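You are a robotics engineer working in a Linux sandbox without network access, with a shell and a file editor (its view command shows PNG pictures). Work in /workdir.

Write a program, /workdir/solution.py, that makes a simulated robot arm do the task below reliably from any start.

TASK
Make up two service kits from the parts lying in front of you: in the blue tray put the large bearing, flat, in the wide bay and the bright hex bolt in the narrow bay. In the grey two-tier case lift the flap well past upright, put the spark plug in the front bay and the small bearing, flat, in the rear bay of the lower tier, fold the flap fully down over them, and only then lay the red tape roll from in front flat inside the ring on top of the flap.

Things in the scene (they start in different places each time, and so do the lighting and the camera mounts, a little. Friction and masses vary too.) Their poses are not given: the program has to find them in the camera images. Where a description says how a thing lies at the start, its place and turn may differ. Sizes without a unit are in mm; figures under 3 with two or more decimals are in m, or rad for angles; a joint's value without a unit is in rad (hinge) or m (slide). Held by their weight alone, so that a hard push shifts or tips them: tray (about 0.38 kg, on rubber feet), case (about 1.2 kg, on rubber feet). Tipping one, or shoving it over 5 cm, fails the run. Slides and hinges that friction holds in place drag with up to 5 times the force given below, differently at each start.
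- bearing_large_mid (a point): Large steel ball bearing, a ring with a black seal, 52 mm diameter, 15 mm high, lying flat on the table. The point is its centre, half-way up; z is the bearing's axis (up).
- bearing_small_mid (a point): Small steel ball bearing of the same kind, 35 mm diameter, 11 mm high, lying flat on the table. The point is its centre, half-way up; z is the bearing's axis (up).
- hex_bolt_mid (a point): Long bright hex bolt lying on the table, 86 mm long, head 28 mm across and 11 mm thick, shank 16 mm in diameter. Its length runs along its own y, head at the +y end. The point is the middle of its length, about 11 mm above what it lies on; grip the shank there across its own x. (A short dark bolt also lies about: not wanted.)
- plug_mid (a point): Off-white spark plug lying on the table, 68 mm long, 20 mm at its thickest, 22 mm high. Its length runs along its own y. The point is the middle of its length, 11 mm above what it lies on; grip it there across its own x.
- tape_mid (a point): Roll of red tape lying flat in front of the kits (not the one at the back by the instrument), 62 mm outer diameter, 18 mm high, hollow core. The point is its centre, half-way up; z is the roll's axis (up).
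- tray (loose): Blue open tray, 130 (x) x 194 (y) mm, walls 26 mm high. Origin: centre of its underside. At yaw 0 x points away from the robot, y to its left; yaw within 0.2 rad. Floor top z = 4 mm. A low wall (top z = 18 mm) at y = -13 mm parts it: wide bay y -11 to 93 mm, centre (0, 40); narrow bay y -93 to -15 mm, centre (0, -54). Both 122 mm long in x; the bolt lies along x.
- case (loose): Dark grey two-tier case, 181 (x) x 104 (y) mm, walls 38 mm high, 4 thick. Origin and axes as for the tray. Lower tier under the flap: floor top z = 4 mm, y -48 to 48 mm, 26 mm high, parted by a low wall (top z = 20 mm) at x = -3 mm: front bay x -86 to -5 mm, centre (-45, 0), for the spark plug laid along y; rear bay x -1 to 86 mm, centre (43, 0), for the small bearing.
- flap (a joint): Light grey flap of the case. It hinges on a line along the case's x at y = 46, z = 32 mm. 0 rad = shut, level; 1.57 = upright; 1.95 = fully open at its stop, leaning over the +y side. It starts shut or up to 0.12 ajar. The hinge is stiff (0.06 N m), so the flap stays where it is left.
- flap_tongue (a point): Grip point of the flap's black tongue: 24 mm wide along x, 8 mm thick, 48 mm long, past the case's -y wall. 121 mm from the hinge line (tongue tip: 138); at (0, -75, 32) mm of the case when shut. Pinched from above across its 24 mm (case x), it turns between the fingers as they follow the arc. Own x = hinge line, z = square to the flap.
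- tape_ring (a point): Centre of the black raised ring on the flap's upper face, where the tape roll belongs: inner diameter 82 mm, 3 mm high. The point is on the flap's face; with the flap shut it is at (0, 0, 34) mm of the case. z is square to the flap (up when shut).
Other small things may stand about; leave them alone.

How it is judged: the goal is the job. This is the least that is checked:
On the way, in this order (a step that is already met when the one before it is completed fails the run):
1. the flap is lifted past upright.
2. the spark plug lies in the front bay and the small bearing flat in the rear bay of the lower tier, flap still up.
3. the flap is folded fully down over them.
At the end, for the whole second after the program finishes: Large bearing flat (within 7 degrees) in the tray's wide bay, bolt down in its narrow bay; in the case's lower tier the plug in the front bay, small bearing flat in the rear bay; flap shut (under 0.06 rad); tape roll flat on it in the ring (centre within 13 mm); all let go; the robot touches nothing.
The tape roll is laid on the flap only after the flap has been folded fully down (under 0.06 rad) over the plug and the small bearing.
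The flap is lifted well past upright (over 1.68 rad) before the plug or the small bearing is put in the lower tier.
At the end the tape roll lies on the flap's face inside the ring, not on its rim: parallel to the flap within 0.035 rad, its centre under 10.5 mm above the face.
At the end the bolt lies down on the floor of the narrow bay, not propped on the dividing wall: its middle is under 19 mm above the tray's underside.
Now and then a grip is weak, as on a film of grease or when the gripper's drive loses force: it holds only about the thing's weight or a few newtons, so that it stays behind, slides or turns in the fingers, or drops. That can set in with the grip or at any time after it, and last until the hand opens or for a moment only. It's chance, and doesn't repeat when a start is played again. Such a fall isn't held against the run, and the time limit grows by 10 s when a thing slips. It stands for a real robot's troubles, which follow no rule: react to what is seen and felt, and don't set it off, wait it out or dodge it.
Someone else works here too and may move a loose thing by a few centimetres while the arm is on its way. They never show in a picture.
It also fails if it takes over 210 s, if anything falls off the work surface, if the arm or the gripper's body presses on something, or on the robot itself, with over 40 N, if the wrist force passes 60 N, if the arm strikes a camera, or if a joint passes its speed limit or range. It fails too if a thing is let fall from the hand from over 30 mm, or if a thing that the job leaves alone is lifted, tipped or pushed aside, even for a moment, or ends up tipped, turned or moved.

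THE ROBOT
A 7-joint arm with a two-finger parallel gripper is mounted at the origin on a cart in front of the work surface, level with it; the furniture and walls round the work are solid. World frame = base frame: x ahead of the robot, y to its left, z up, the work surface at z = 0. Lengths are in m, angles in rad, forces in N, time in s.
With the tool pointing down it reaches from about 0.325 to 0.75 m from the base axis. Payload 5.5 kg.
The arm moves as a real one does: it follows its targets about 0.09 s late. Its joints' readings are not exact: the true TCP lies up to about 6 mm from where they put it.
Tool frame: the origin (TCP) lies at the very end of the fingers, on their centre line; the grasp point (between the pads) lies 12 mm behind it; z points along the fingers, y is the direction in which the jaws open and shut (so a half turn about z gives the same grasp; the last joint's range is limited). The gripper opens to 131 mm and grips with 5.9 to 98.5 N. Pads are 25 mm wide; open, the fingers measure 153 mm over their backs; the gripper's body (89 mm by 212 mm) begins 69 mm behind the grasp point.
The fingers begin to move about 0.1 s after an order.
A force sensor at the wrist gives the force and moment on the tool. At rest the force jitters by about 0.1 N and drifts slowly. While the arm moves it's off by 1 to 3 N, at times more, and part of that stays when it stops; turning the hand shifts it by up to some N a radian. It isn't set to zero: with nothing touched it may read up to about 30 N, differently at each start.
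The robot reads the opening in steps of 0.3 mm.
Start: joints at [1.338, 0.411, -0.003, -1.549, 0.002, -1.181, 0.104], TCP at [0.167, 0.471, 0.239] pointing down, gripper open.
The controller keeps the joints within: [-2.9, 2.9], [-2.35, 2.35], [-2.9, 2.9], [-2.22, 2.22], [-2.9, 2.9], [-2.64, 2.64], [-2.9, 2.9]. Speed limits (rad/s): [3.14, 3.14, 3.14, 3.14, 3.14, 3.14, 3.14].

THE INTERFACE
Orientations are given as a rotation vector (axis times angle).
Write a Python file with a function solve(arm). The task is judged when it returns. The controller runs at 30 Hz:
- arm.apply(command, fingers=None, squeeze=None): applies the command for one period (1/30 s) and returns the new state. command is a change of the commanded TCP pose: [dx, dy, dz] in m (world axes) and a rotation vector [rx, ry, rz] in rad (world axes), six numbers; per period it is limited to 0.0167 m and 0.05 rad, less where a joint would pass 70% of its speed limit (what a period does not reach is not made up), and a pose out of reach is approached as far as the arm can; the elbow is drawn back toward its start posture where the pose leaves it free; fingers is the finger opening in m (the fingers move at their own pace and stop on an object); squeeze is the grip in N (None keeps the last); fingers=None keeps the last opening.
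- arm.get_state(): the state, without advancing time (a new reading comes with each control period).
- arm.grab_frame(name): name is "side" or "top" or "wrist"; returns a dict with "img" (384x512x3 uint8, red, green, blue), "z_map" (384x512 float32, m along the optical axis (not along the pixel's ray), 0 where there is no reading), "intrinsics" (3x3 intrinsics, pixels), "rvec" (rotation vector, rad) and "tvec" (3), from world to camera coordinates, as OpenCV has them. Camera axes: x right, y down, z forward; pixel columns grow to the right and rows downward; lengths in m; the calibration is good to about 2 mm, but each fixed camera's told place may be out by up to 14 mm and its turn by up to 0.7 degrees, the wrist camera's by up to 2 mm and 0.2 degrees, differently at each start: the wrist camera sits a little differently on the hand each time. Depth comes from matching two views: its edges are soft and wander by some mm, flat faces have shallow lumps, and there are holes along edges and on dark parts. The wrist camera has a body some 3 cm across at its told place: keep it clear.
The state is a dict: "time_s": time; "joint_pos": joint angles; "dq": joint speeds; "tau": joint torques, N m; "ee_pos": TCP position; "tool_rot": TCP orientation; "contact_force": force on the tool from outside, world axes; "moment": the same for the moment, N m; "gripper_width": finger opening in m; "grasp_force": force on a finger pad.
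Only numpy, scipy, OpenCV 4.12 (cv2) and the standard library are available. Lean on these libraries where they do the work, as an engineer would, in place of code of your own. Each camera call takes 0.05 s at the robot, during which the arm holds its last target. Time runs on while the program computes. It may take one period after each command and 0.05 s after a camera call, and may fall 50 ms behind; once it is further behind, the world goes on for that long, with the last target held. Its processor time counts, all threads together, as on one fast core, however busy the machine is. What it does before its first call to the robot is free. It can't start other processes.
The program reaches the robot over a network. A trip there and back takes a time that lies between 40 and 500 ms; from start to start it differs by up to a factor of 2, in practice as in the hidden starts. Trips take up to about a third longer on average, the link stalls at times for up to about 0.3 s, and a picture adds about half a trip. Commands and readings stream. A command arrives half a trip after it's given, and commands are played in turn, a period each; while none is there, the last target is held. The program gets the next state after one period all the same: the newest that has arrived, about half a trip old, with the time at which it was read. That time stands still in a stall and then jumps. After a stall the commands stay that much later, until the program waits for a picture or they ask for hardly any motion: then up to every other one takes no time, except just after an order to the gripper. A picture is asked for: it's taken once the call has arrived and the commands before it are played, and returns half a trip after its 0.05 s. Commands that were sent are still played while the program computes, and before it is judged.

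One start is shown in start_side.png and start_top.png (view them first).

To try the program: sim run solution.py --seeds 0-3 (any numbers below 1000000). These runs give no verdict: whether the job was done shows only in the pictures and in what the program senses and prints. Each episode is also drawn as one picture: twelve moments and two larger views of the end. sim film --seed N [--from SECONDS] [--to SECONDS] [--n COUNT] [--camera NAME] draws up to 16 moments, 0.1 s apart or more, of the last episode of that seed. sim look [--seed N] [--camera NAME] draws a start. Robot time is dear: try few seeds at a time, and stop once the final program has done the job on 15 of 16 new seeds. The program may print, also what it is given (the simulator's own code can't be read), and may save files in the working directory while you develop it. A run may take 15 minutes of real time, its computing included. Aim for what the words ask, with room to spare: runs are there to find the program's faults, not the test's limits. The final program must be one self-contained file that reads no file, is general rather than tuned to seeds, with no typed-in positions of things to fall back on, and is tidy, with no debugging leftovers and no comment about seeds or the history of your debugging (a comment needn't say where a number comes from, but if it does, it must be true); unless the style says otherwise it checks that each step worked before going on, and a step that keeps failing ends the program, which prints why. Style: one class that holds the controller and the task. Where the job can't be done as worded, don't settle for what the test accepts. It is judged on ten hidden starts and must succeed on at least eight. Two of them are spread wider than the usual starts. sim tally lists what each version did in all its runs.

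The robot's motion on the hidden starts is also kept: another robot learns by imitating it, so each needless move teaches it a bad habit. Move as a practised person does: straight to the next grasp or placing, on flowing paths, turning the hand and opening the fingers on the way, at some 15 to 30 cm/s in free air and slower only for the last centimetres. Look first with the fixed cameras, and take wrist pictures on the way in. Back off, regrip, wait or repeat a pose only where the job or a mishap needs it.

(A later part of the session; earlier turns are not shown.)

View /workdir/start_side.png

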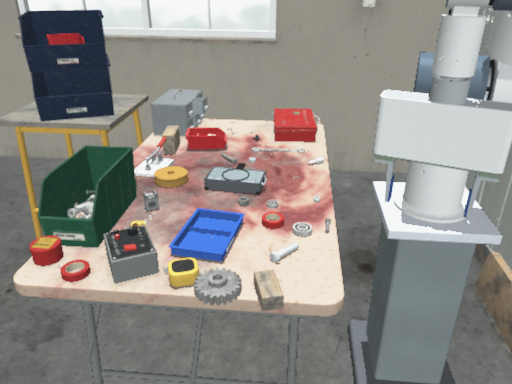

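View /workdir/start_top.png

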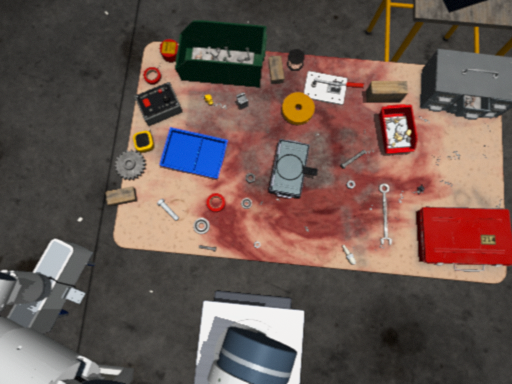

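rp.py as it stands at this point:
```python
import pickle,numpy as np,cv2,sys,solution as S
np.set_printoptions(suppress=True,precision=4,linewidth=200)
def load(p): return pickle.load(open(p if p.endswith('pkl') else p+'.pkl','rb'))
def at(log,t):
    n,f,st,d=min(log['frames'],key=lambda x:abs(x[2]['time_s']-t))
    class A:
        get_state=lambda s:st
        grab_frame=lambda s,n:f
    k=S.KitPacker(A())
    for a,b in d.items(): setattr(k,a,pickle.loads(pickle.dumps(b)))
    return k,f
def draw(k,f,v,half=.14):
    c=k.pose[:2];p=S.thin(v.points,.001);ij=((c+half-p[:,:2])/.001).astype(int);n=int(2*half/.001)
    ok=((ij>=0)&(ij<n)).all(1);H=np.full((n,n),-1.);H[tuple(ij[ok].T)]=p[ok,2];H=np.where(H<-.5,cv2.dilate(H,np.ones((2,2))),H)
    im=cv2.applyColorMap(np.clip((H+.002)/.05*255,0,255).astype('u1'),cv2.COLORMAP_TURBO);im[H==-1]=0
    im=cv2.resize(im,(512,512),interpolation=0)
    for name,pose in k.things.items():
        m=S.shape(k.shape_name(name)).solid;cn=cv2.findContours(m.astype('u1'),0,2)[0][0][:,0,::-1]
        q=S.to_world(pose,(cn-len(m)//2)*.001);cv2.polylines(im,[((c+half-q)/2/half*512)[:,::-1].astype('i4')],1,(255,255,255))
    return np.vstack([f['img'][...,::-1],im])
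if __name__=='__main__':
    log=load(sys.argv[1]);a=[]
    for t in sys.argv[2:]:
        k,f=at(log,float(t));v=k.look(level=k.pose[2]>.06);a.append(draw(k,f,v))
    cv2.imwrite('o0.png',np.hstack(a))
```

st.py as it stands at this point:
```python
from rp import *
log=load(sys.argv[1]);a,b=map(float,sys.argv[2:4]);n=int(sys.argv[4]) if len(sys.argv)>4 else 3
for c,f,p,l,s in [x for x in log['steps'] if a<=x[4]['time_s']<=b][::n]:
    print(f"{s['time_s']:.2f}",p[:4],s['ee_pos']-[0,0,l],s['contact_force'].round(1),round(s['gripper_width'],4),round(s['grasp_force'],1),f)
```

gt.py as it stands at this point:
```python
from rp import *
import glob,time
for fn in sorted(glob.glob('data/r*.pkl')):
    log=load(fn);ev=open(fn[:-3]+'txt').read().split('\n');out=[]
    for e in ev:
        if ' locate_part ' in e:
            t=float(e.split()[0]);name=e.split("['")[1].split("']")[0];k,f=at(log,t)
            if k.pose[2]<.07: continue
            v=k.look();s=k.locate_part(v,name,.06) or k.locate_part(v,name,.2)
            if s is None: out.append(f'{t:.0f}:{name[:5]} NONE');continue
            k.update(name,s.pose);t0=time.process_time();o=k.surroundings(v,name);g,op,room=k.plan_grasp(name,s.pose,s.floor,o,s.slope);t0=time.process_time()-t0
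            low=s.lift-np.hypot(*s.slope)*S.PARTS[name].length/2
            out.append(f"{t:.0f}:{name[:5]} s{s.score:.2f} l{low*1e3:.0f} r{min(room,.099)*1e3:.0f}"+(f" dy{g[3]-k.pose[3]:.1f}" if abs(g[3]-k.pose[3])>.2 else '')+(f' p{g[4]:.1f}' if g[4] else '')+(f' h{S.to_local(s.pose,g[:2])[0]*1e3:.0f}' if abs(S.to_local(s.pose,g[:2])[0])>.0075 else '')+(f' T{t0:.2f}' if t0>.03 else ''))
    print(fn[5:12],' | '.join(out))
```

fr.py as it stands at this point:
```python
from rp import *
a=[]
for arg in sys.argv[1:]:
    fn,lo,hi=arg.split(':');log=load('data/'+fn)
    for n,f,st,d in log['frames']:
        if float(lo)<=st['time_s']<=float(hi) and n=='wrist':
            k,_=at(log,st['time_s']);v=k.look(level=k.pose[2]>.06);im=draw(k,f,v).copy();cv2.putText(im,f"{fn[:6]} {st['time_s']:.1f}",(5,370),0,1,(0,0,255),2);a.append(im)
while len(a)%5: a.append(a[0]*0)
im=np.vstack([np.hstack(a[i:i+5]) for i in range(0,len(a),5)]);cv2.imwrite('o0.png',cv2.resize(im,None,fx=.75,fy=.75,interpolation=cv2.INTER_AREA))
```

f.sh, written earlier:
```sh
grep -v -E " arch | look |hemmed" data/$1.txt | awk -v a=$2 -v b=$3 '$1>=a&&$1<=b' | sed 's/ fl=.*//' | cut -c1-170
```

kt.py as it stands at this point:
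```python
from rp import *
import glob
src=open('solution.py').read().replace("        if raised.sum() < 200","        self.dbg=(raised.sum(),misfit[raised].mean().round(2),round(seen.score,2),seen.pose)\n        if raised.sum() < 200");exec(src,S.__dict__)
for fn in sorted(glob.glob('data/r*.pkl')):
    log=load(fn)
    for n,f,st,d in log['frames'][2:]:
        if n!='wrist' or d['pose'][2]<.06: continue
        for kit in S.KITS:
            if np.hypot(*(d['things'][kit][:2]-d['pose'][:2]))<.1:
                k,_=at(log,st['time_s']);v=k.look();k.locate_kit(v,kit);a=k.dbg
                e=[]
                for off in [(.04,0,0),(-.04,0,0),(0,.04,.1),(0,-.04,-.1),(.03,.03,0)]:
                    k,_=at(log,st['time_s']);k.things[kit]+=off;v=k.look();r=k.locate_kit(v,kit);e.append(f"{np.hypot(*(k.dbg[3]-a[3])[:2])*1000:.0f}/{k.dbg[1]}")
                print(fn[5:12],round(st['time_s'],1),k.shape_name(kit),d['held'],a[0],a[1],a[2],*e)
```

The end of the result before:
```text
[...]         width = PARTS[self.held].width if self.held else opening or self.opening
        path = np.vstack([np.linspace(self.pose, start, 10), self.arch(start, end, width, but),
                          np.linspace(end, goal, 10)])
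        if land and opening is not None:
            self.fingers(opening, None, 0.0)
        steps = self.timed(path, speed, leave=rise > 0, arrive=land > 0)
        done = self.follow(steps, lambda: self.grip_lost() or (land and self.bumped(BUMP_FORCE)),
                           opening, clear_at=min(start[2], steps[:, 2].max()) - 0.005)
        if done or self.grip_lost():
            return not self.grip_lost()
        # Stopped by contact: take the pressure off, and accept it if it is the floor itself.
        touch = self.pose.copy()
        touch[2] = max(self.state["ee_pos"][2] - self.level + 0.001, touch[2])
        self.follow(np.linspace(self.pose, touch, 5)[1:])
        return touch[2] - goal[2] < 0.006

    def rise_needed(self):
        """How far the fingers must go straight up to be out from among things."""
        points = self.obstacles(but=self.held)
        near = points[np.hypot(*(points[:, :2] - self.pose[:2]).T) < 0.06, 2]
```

```bash
cd /workdir; cat > au.py <<'E'
from rp import *
import glob,os,re
fs=sorted(glob.glob('data/r*.pkl'),key=os.path.getmtime)[-int(sys.argv[1]):];ims=[]
for fn in fs:
    log=load(fn);st=log['steps'];P=np.array([x[2] for x in st]);F=np.array([x[4]['contact_force'] for x in st]);F-=np.median(F,0);Fn=np.linalg.norm(F,axis=1)
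    tg=np.array([0.0225<x[4]['gripper_width']<.0255 and x[4]['grasp_force']>3 for x in st])
    err=[np.linalg.norm(s['ee_pos']-[0,0,d['level']]-d['pose'][:3])*1e3 for n,f,s,d in log['frames'][2:]]
    ev=open(fn[:-3]+'txt').read()
    cs=np.array([eval(m) for m in re.findall(r"refine \['(?:open )?case'\] -> \{pose=(\[.*?\])",ev)])[1:]
    d=log['frames'][-1][3];k,_=at(log,999);v=k.look(level=False);k.things['tape roll'][:2]=k.pose[:2];s=k.locate_part(v,'tape roll',.03)
    off={n[:5]:(S.to_local(k.things[S.PARTS[n].kit],k.things[n][:2] if n!='tape roll' else s.pose[:2])-S.PARTS[n].spot).round(3).tolist() for n in S.PARTS}
    i=np.where(tg,0,Fn).argmax()
    print(fn[5:12],f"Fother {Fn[i]:.0f}@{st[i][4]['time_s']:.0f} Ftongue {Fn[tg].max():.0f} err {np.median(err):.1f}/{max(err):.1f} shift",((cs[1]-cs[0])*1e3).round().tolist(),((cs[-1]-cs[-2])*1e3).round().tolist(),off,f"len {np.linalg.norm(np.diff(P[:,:3],axis=0),axis=1).sum():.2f} rot {abs(np.diff(P[:,3])).sum():.1f} stretch {max(np.linalg.norm(P[:,:3]+[0,0,.029],axis=1)):.3f}")
    E=np.array([x[4]['ee_pos'] for x in st]);T=np.array([x[4]['time_s'] for x in st])
    im=np.full((420,1900,3),255,'u1');cv2.polylines(im,[np.c_[(0.5-E[:,1])*650,(.85-E[:,0])*600].astype('i4')],0,(0,0,0))
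    cv2.polylines(im,[np.c_[650+T*20,200-E[:,2]*800].astype('i4')],0,(255,0,0));cv2.polylines(im,[np.c_[650+T[1:]*20,410-np.linalg.norm(np.diff(P[:,:3],axis=0),axis=1)*30*600].astype('i4')],0,(0,0,255));ims.append(im)
cv2.imwrite('o0.png',np.vstack(ims[:4]))
E
python3 au.py 8
```

View /workdir/o0.png

```text
r33_543 Fother 5@37 Ftongue 19 err 1.6/4.2 shift [4.0, -2.0, 9.0] [1.0, -1.0, -7.0] {'tape ': [-0.001, 0.0], 'large': [0.001, -0.002], 'bolt': [0.0, 0.0], 'plug': [0.0, -0.0], 'small': [-0.0, -0.0]} len 6.84 rot 6.1 stretch 0.726
r23_528 Fother 14@7 Ftongue 21 err 2.1/5.8 shift [3.0, -1.0, 2.0] [0.0, -8.0, -13.0] {'tape ': [-0.002, 0.0], 'large': [-0.0, -0.001], 'bolt': [-0.001, 0.0], 'plug': [0.001, -0.001], 'small': [0.0, 0.0]} len 5.78 rot 5.2 stretch 0.768
r68_505 Fother 14@15 Ftongue 18 err 2.1/4.3 shift [6.0, 2.0, 5.0] [0.0, -7.0, -21.0] {'tape ': [-0.001, 0.0], 'large': [-0.0, 0.001], 'bolt': [-0.001, 0.0], 'plug': [0.0, -0.0], 'small': [0.0, 0.0]} len 6.91 rot 8.0 stretch 0.720
r48_503 Fother 9@6 Ftongue 22 err 2.2/4.2 shift [3.0, -0.0, 0.0] [-0.0, -6.0, -18.0] {'tape ': [-0.002, 0.0], 'large': [0.0, 0.001], 'bolt': [-0.001, 0.0], 'plug': [-0.001, -0.001], 'small': [0.0, -0.001]} len 6.67 rot 9.3 stretch 0.770
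r63_491 Fother 13@5 Ftongue 22 err 2.4/4.6 shift [2.0, -5.0, 2.0] [-0.0, -4.0, -12.0] {'tape ': [-0.001, -0.001], 'large': [-0.0, -0.001], 'bolt': [-0.001, 0.0], 'plug': [-0.001, 0.0], 'small': [-0.0, 0.001]} len 5.61 rot 8.5 stretch 0.770
r58_490 Fother 7@5 Ftongue 22 err 1.7/4.3 shift [2.0, -4.0, 7.0] [-1.0, -3.0, -13.0] {'tape ': [-0.002, 0.0], 'large': [0.001, 0.001], 'bolt': [-0.001, 0.0], 'plug': [-0.0, 0.001], 'small': [0.0, 0.001]} len 5.89 rot 8.1 stretch 0.770
r18_501 Fother 13@6 Ftongue 17 err 2.3/3.6 shift [4.0, -1.0, 10.0] [5.0, -1.0, 17.0] {'tape ': [-0.001, -0.0], 'large': [-0.0, 0.001], 'bolt': [-0.001, 0.0], 'plug': [-0.0, -0.0], 'small': [0.0, 0.001]} len 6.30 rot 4.3 stretch 0.744
r28_509 Fother 9@38 Ftongue 21 err 2.1/6.0 shift [1.0, -4.0, 3.0] [-0.0, -3.0, -10.0] {'tape ': [-0.001, -0.0], 'large': [-0.0, -0.0], 'bolt': [-0.001, 0.0], 'plug': [-0.001, 0.002], 'small': [-0.0, 0.002]} len 6.47 rot 5.8 stretch 0.770
```

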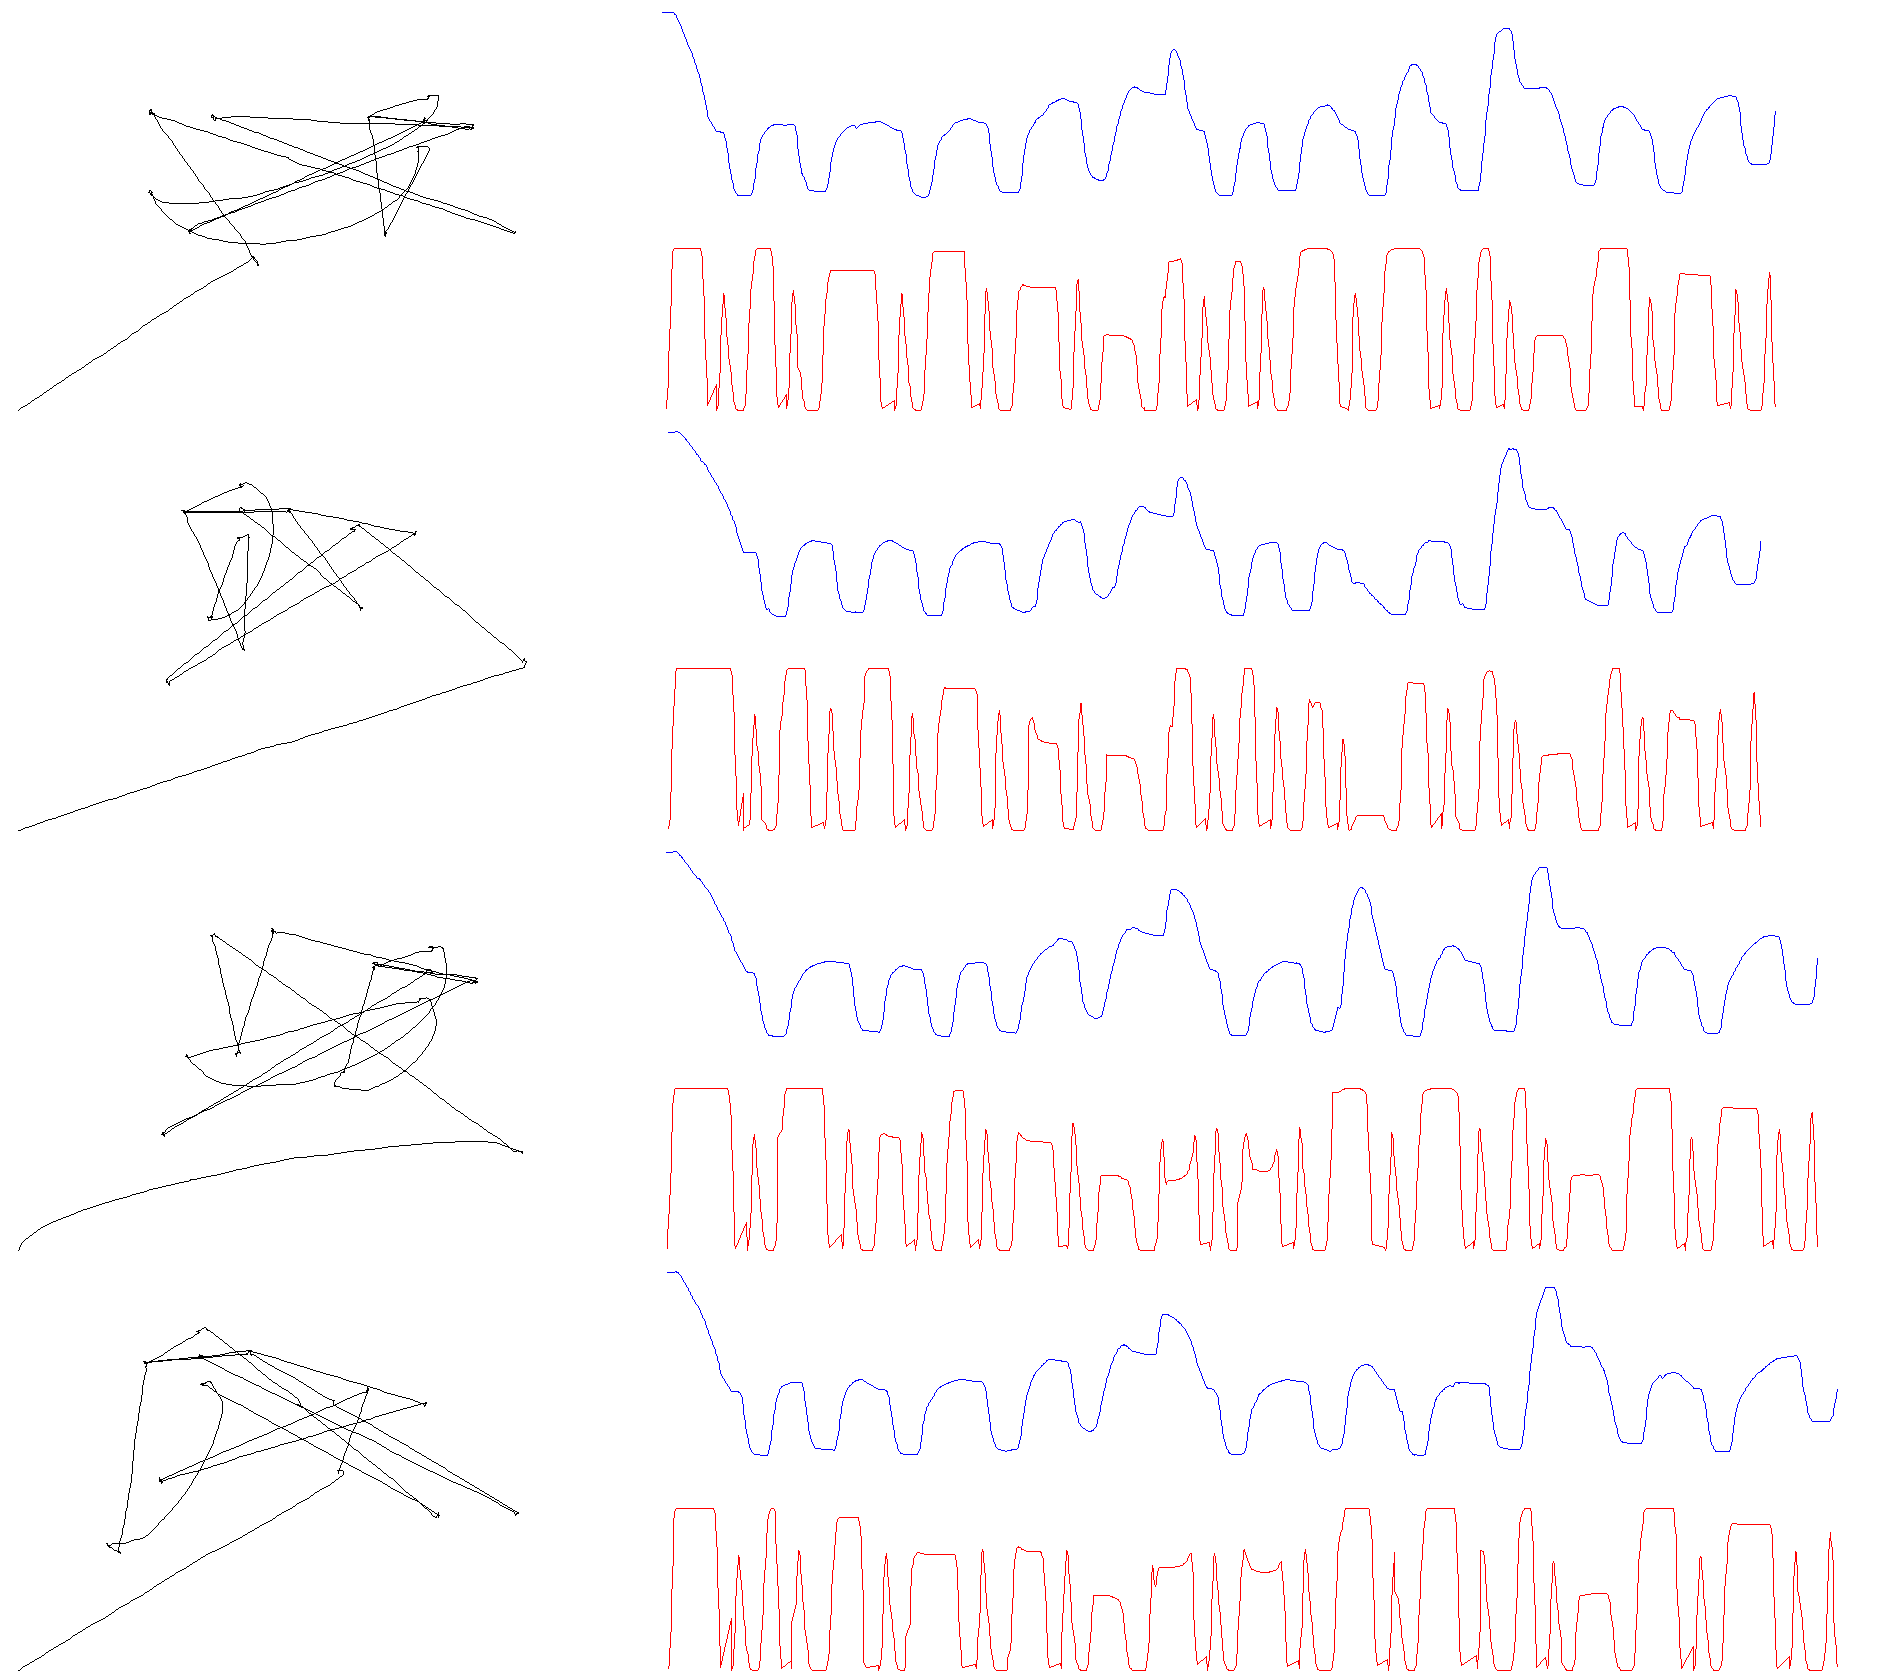

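```bash
cd /workdir; python3 st.py data/r23_528_1293_ 5.8 7.2 2; python3 st.py data/r68_505_1295_ 14 15.4 2; sh f.sh r23_528_1293_ 32 35; python3 gt.py | grep -E "r23_528|r68_505|r33_543|r48_503|r63_491|r58_490|r18_501|r28_509"; python3 fr.py r23_528_1293_:32:35
```

View /workdir/o0.png

```text
5.80 [ 0.4501 -0.3062  0.0041  1.2308] [ 0.4499 -0.3058  0.0123] [ -2.6  -6.6 -12.4] 0.074 0.0 0.074
5.88 [ 0.4501 -0.3062  0.004   1.2308] [ 0.4496 -0.3058  0.0117] [ -2.8  -6.8 -11.1] 0.074 0.0 0.074
5.94 [ 0.4501 -0.3062  0.004   1.2308] [ 0.4513 -0.3071  0.0119] [ -2.3  -6.9 -10.2] 0.074 0.0 0.0
5.99 [ 0.4501 -0.3062  0.004   1.2308] [ 0.4518 -0.3073  0.01  ] [ -2.6  -7.1 -10.6] 0.074 0.0 0.0
6.06 [ 0.4501 -0.3062  0.004   1.2308] [ 0.4508 -0.3063  0.0063] [ -3.1  -6.3 -11.9] 0.074 0.0 0.0
6.06 [ 0.4501 -0.3062  0.004   1.2308] [ 0.4508 -0.3063  0.0063] [ -3.1  -6.3 -11.9] 0.074 0.0 0.0
6.06 [ 0.4501 -0.3062  0.004   1.2308] [ 0.4508 -0.3063  0.0063] [ -3.1  -6.3 -11.9] 0.074 0.0 0.0
6.27 [ 0.4501 -0.3062  0.0041  1.2308] [ 0.4501 -0.3061  0.0033] [ -2.5  -6.8 -10.9] 0.074 0.0 0.0
6.34 [ 0.4501 -0.3062  0.0051  1.2308] [ 0.4497 -0.3059  0.0027] [ -2.7  -6.7 -11.3] 0.0713 0.0 0.0
6.41 [ 0.4501 -0.3062  0.0081  1.2308] [ 0.4495 -0.3057  0.0024] [ -2.7  -6.8 -11.2] 0.0593 0.0 0.0
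6.45 [ 0.4501 -0.3061  0.0142  1.2308] [ 0.4495 -0.3057  0.0022] [-2.3 -6.3 -6.3] 0.0512 36.5 0.0
6.48 [ 0.4508 -0.3054  0.0238  1.2308] [ 0.4495 -0.3057  0.0022] [-2.5 -5.8 -7.5] 0.0509 35.0 0.0
6.61 [ 0.4532 -0.3026  0.0356  1.2308] [ 0.4495 -0.3057  0.0021] [-2.7 -4.1  2.7] 0.0509 35.1 0.0
6.67 [ 0.4583 -0.2968  0.0474  1.2308] [ 0.4495 -0.3057  0.0021] [-2.7 -5.  -1.1] 0.0509 35.0 0.0
6.73 [ 0.4663 -0.2878  0.0576  1.2308] [ 0.4493 -0.3056  0.0023] [ -2.4  -6.6 -13.4] 0.0509 35.0 0.0
6.80 [ 0.4765 -0.2763  0.0652  1.2308] [ 0.4487 -0.305   0.0047] [ -3.1  -7.2 -14.3] 0.0509 35.0 0.0
6.86 [ 0.4877 -0.2636  0.0708  1.2308] [ 0.4479 -0.3045  0.0105] [ -2.3  -8.  -14.8] 0.0509 35.0 0.0
6.93 [ 0.4992 -0.2505  0.075   1.2308] [ 0.4464 -0.3037  0.0219] [ -2.7  -6.7 -14. ] 0.0509 35.0 0.0
7.01 [ 0.5109 -0.2373  0.0785  1.2308] [ 0.4485 -0.3026  0.0363] [ -3.4  -9.1 -12.9] 0.0509 35.0 0.0
7.05 [ 0.5226 -0.224   0.0813  1.2308] [ 0.4524 -0.2997  0.0443] [ -3.2  -8.9 -13.8] 0.0509 35.0 0.0
7.14 [ 0.5344 -0.2106  0.0838  1.2308] [ 0.4643 -0.2881  0.059 ] [ -3.7  -8.3 -10.8] 0.0509 35.0 0.0
7.17 [ 0.5463 -0.1972  0.0858  1.2308] [ 0.4696 -0.2824  0.063 ] [ -3.1  -7.5 -11.6] 0.0509 35.0 0.0
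14.00 [0.4934 0.1375 0.0076 0.2506] [0.4925 0.1381 0.0245] [ 8.6 -1.6  0.5] 0.0379 0.0 0.038
14.07 [0.4934 0.1375 0.0054 0.2506] [0.4928 0.1381 0.0174] [ 8.2 -1.8  0.3] 0.0379 0.0 0.038
14.12 [0.4934 0.1375 0.0043 0.2506] [0.493  0.138  0.0133] [ 8.  -0.8  0.2] 0.0379 0.0 0.038
14.19 [0.4934 0.1375 0.004  0.2506] [0.4933 0.1378 0.0086] [ 7.5 -2.3  1.4] 0.0379 0.0 0.038
14.25 [0.4934 0.1375 0.004  0.2506] [0.4934 0.1377 0.0061] [ 7.5 -1.3  1.1] 0.0379 0.0 0.0
14.31 [0.4934 0.1375 0.004  0.2506] [0.4935 0.1377 0.0046] [ 7.7 -1.   1.4] 0.0379 0.0 0.0
14.38 [0.4934 0.1375 0.004  0.2506] [0.4936 0.1377 0.0039] [ 7.9 -1.5  1.4] 0.0379 0.0 0.0
14.44 [0.4934 0.1375 0.004  0.2506] [0.4937 0.1377 0.0037] [ 8.1 -1.4  2. ] 0.0379 0.0 0.0
14.50 [0.4934 0.1375 0.004  0.2506] [0.4934 0.1376 0.0033] [ 8.  -1.3  1.6] 0.0379 0.0 0.0
14.55 [0.4934 0.1375 0.004  0.2506] [0.4932 0.1375 0.003 ] [ 7.8 -1.5  1.5] 0.0341 0.0 0.0
14.62 [0.4934 0.1375 0.0045 0.2506] [0.493  0.1374 0.0026] [ 7.9 -1.7  1.5] 0.0201 0.0 0.0
14.72 [0.4934 0.1375 0.0063 0.2506] [0.4929 0.1374 0.0024] [ 7.2 -1.   7.4] 0.0152 35.0 0.0
14.78 [0.4934 0.1375 0.0107 0.2506] [0.4929 0.1374 0.0023] [ 6.4 -0.3 12.2] 0.0152 35.0 0.0
14.82 [0.4937 0.1374 0.0186 0.2503] [0.4929 0.1374 0.0023] [ 5.8  0.  15.5] 0.0152 35.0 0.0
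14.93 [0.4955 0.1369 0.0297 0.2486] [0.4929 0.1374 0.0025] [ 7.9 -1.2  1.9] 0.0152 35.0 0.0
14.98 [0.5004 0.1356 0.0422 0.2442] [0.4925 0.1373 0.0036] [ 7.7 -1.6 -1.7] 0.0152 35.0 0.0
15.06 [0.5094 0.1331 0.0539 0.2359] [0.4911 0.1368 0.0098] [ 8.8 -1.5 -0.4] 0.0152 35.0 0.0
15.11 [0.5221 0.1295 0.0635 0.2242] [0.4897 0.1362 0.0164] [ 6.  -2.1 -2.1] 0.0152 35.0 0.0
15.18 [0.5373 0.1253 0.0706 0.2102] [0.4917 0.1358 0.0297] [ 4.8 -2.1 -0.2] 0.0152 35.0 0.0
15.22 [0.5535 0.1208 0.0759 0.1953] [0.4947 0.1353 0.0365] [ 6.7 -2.5  0.3] 0.0152 35.0 0.0
15.31 [0.57   0.1162 0.08   0.18  ] [0.5082 0.1325 0.0541] [ 7.2 -0.4  0.1] 0.0152 35.0 0.0
15.39 [0.5868 0.1116 0.0833 0.1646] [0.5255 0.1284 0.0663] [ 8.1 -1.6  0.2] 0.0152 35.0 0.0
 32.50 refine ['plug'] -> {pose=[0.654, 0.1286, 1.5937] lift=0.001 slope=[-0.0041, 0.0] score=0.983}
 32.50 locate_part ['plug'] -> {pose=[0.654, 0.1286, 1.5937] lift=0.001 slope=[-0.0041, 0.0] score=0.983 floor=0.004}
 32.50 say ['plug in place'] -> None
 32.50 plan_grasp ['small bearing'] -> ([0.5216, 0.1739, 0.0035, -2.0632, 0.0], 0.057, 0.008)
 34.26 refine ['small bearing'] -> {pose=[0.52, 0.1792, 0.0] lift=-0.000 slope=[-0.0025, 0.009] score=0.945}
 34.26 locate_part ['small bearing'] -> {pose=[0.52, 0.1792, 0.0] lift=-0.000 slope=[-0.0025, 0.009] score=0.945 floor=0.000}
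 34.26 plan_grasp ['small bearing'] -> ([0.5203, 0.1798, 0.005, -2.0632, 0.15], 0.057, 0.018)
 34.26 plan_grasp ['small bearing'] -> ([0.5203, 0.1798, 0.005, -2.0632, 0.15], 0.057, 0.018)
Traceback (most recent call last):
  File "/workdir/gt.py", line 9, in <module>
    v=k.look();s=k.locate_part(v,name,.06) or k.locate_part(v,name,.2)
  File "/workdir/solution.py", line 752, in look
    view = self.picture("wrist", 2)
  File "/workdir/solution.py", line 699, in picture
    frame = {**frame, "tvec": frame["tvec"] + (self.mount.shift if self.mount else 0)}
                                               ^^^^^^^^^^^^^^^^
AttributeError: 'types.SimpleNamespace' object has no attribute 'shift'
```

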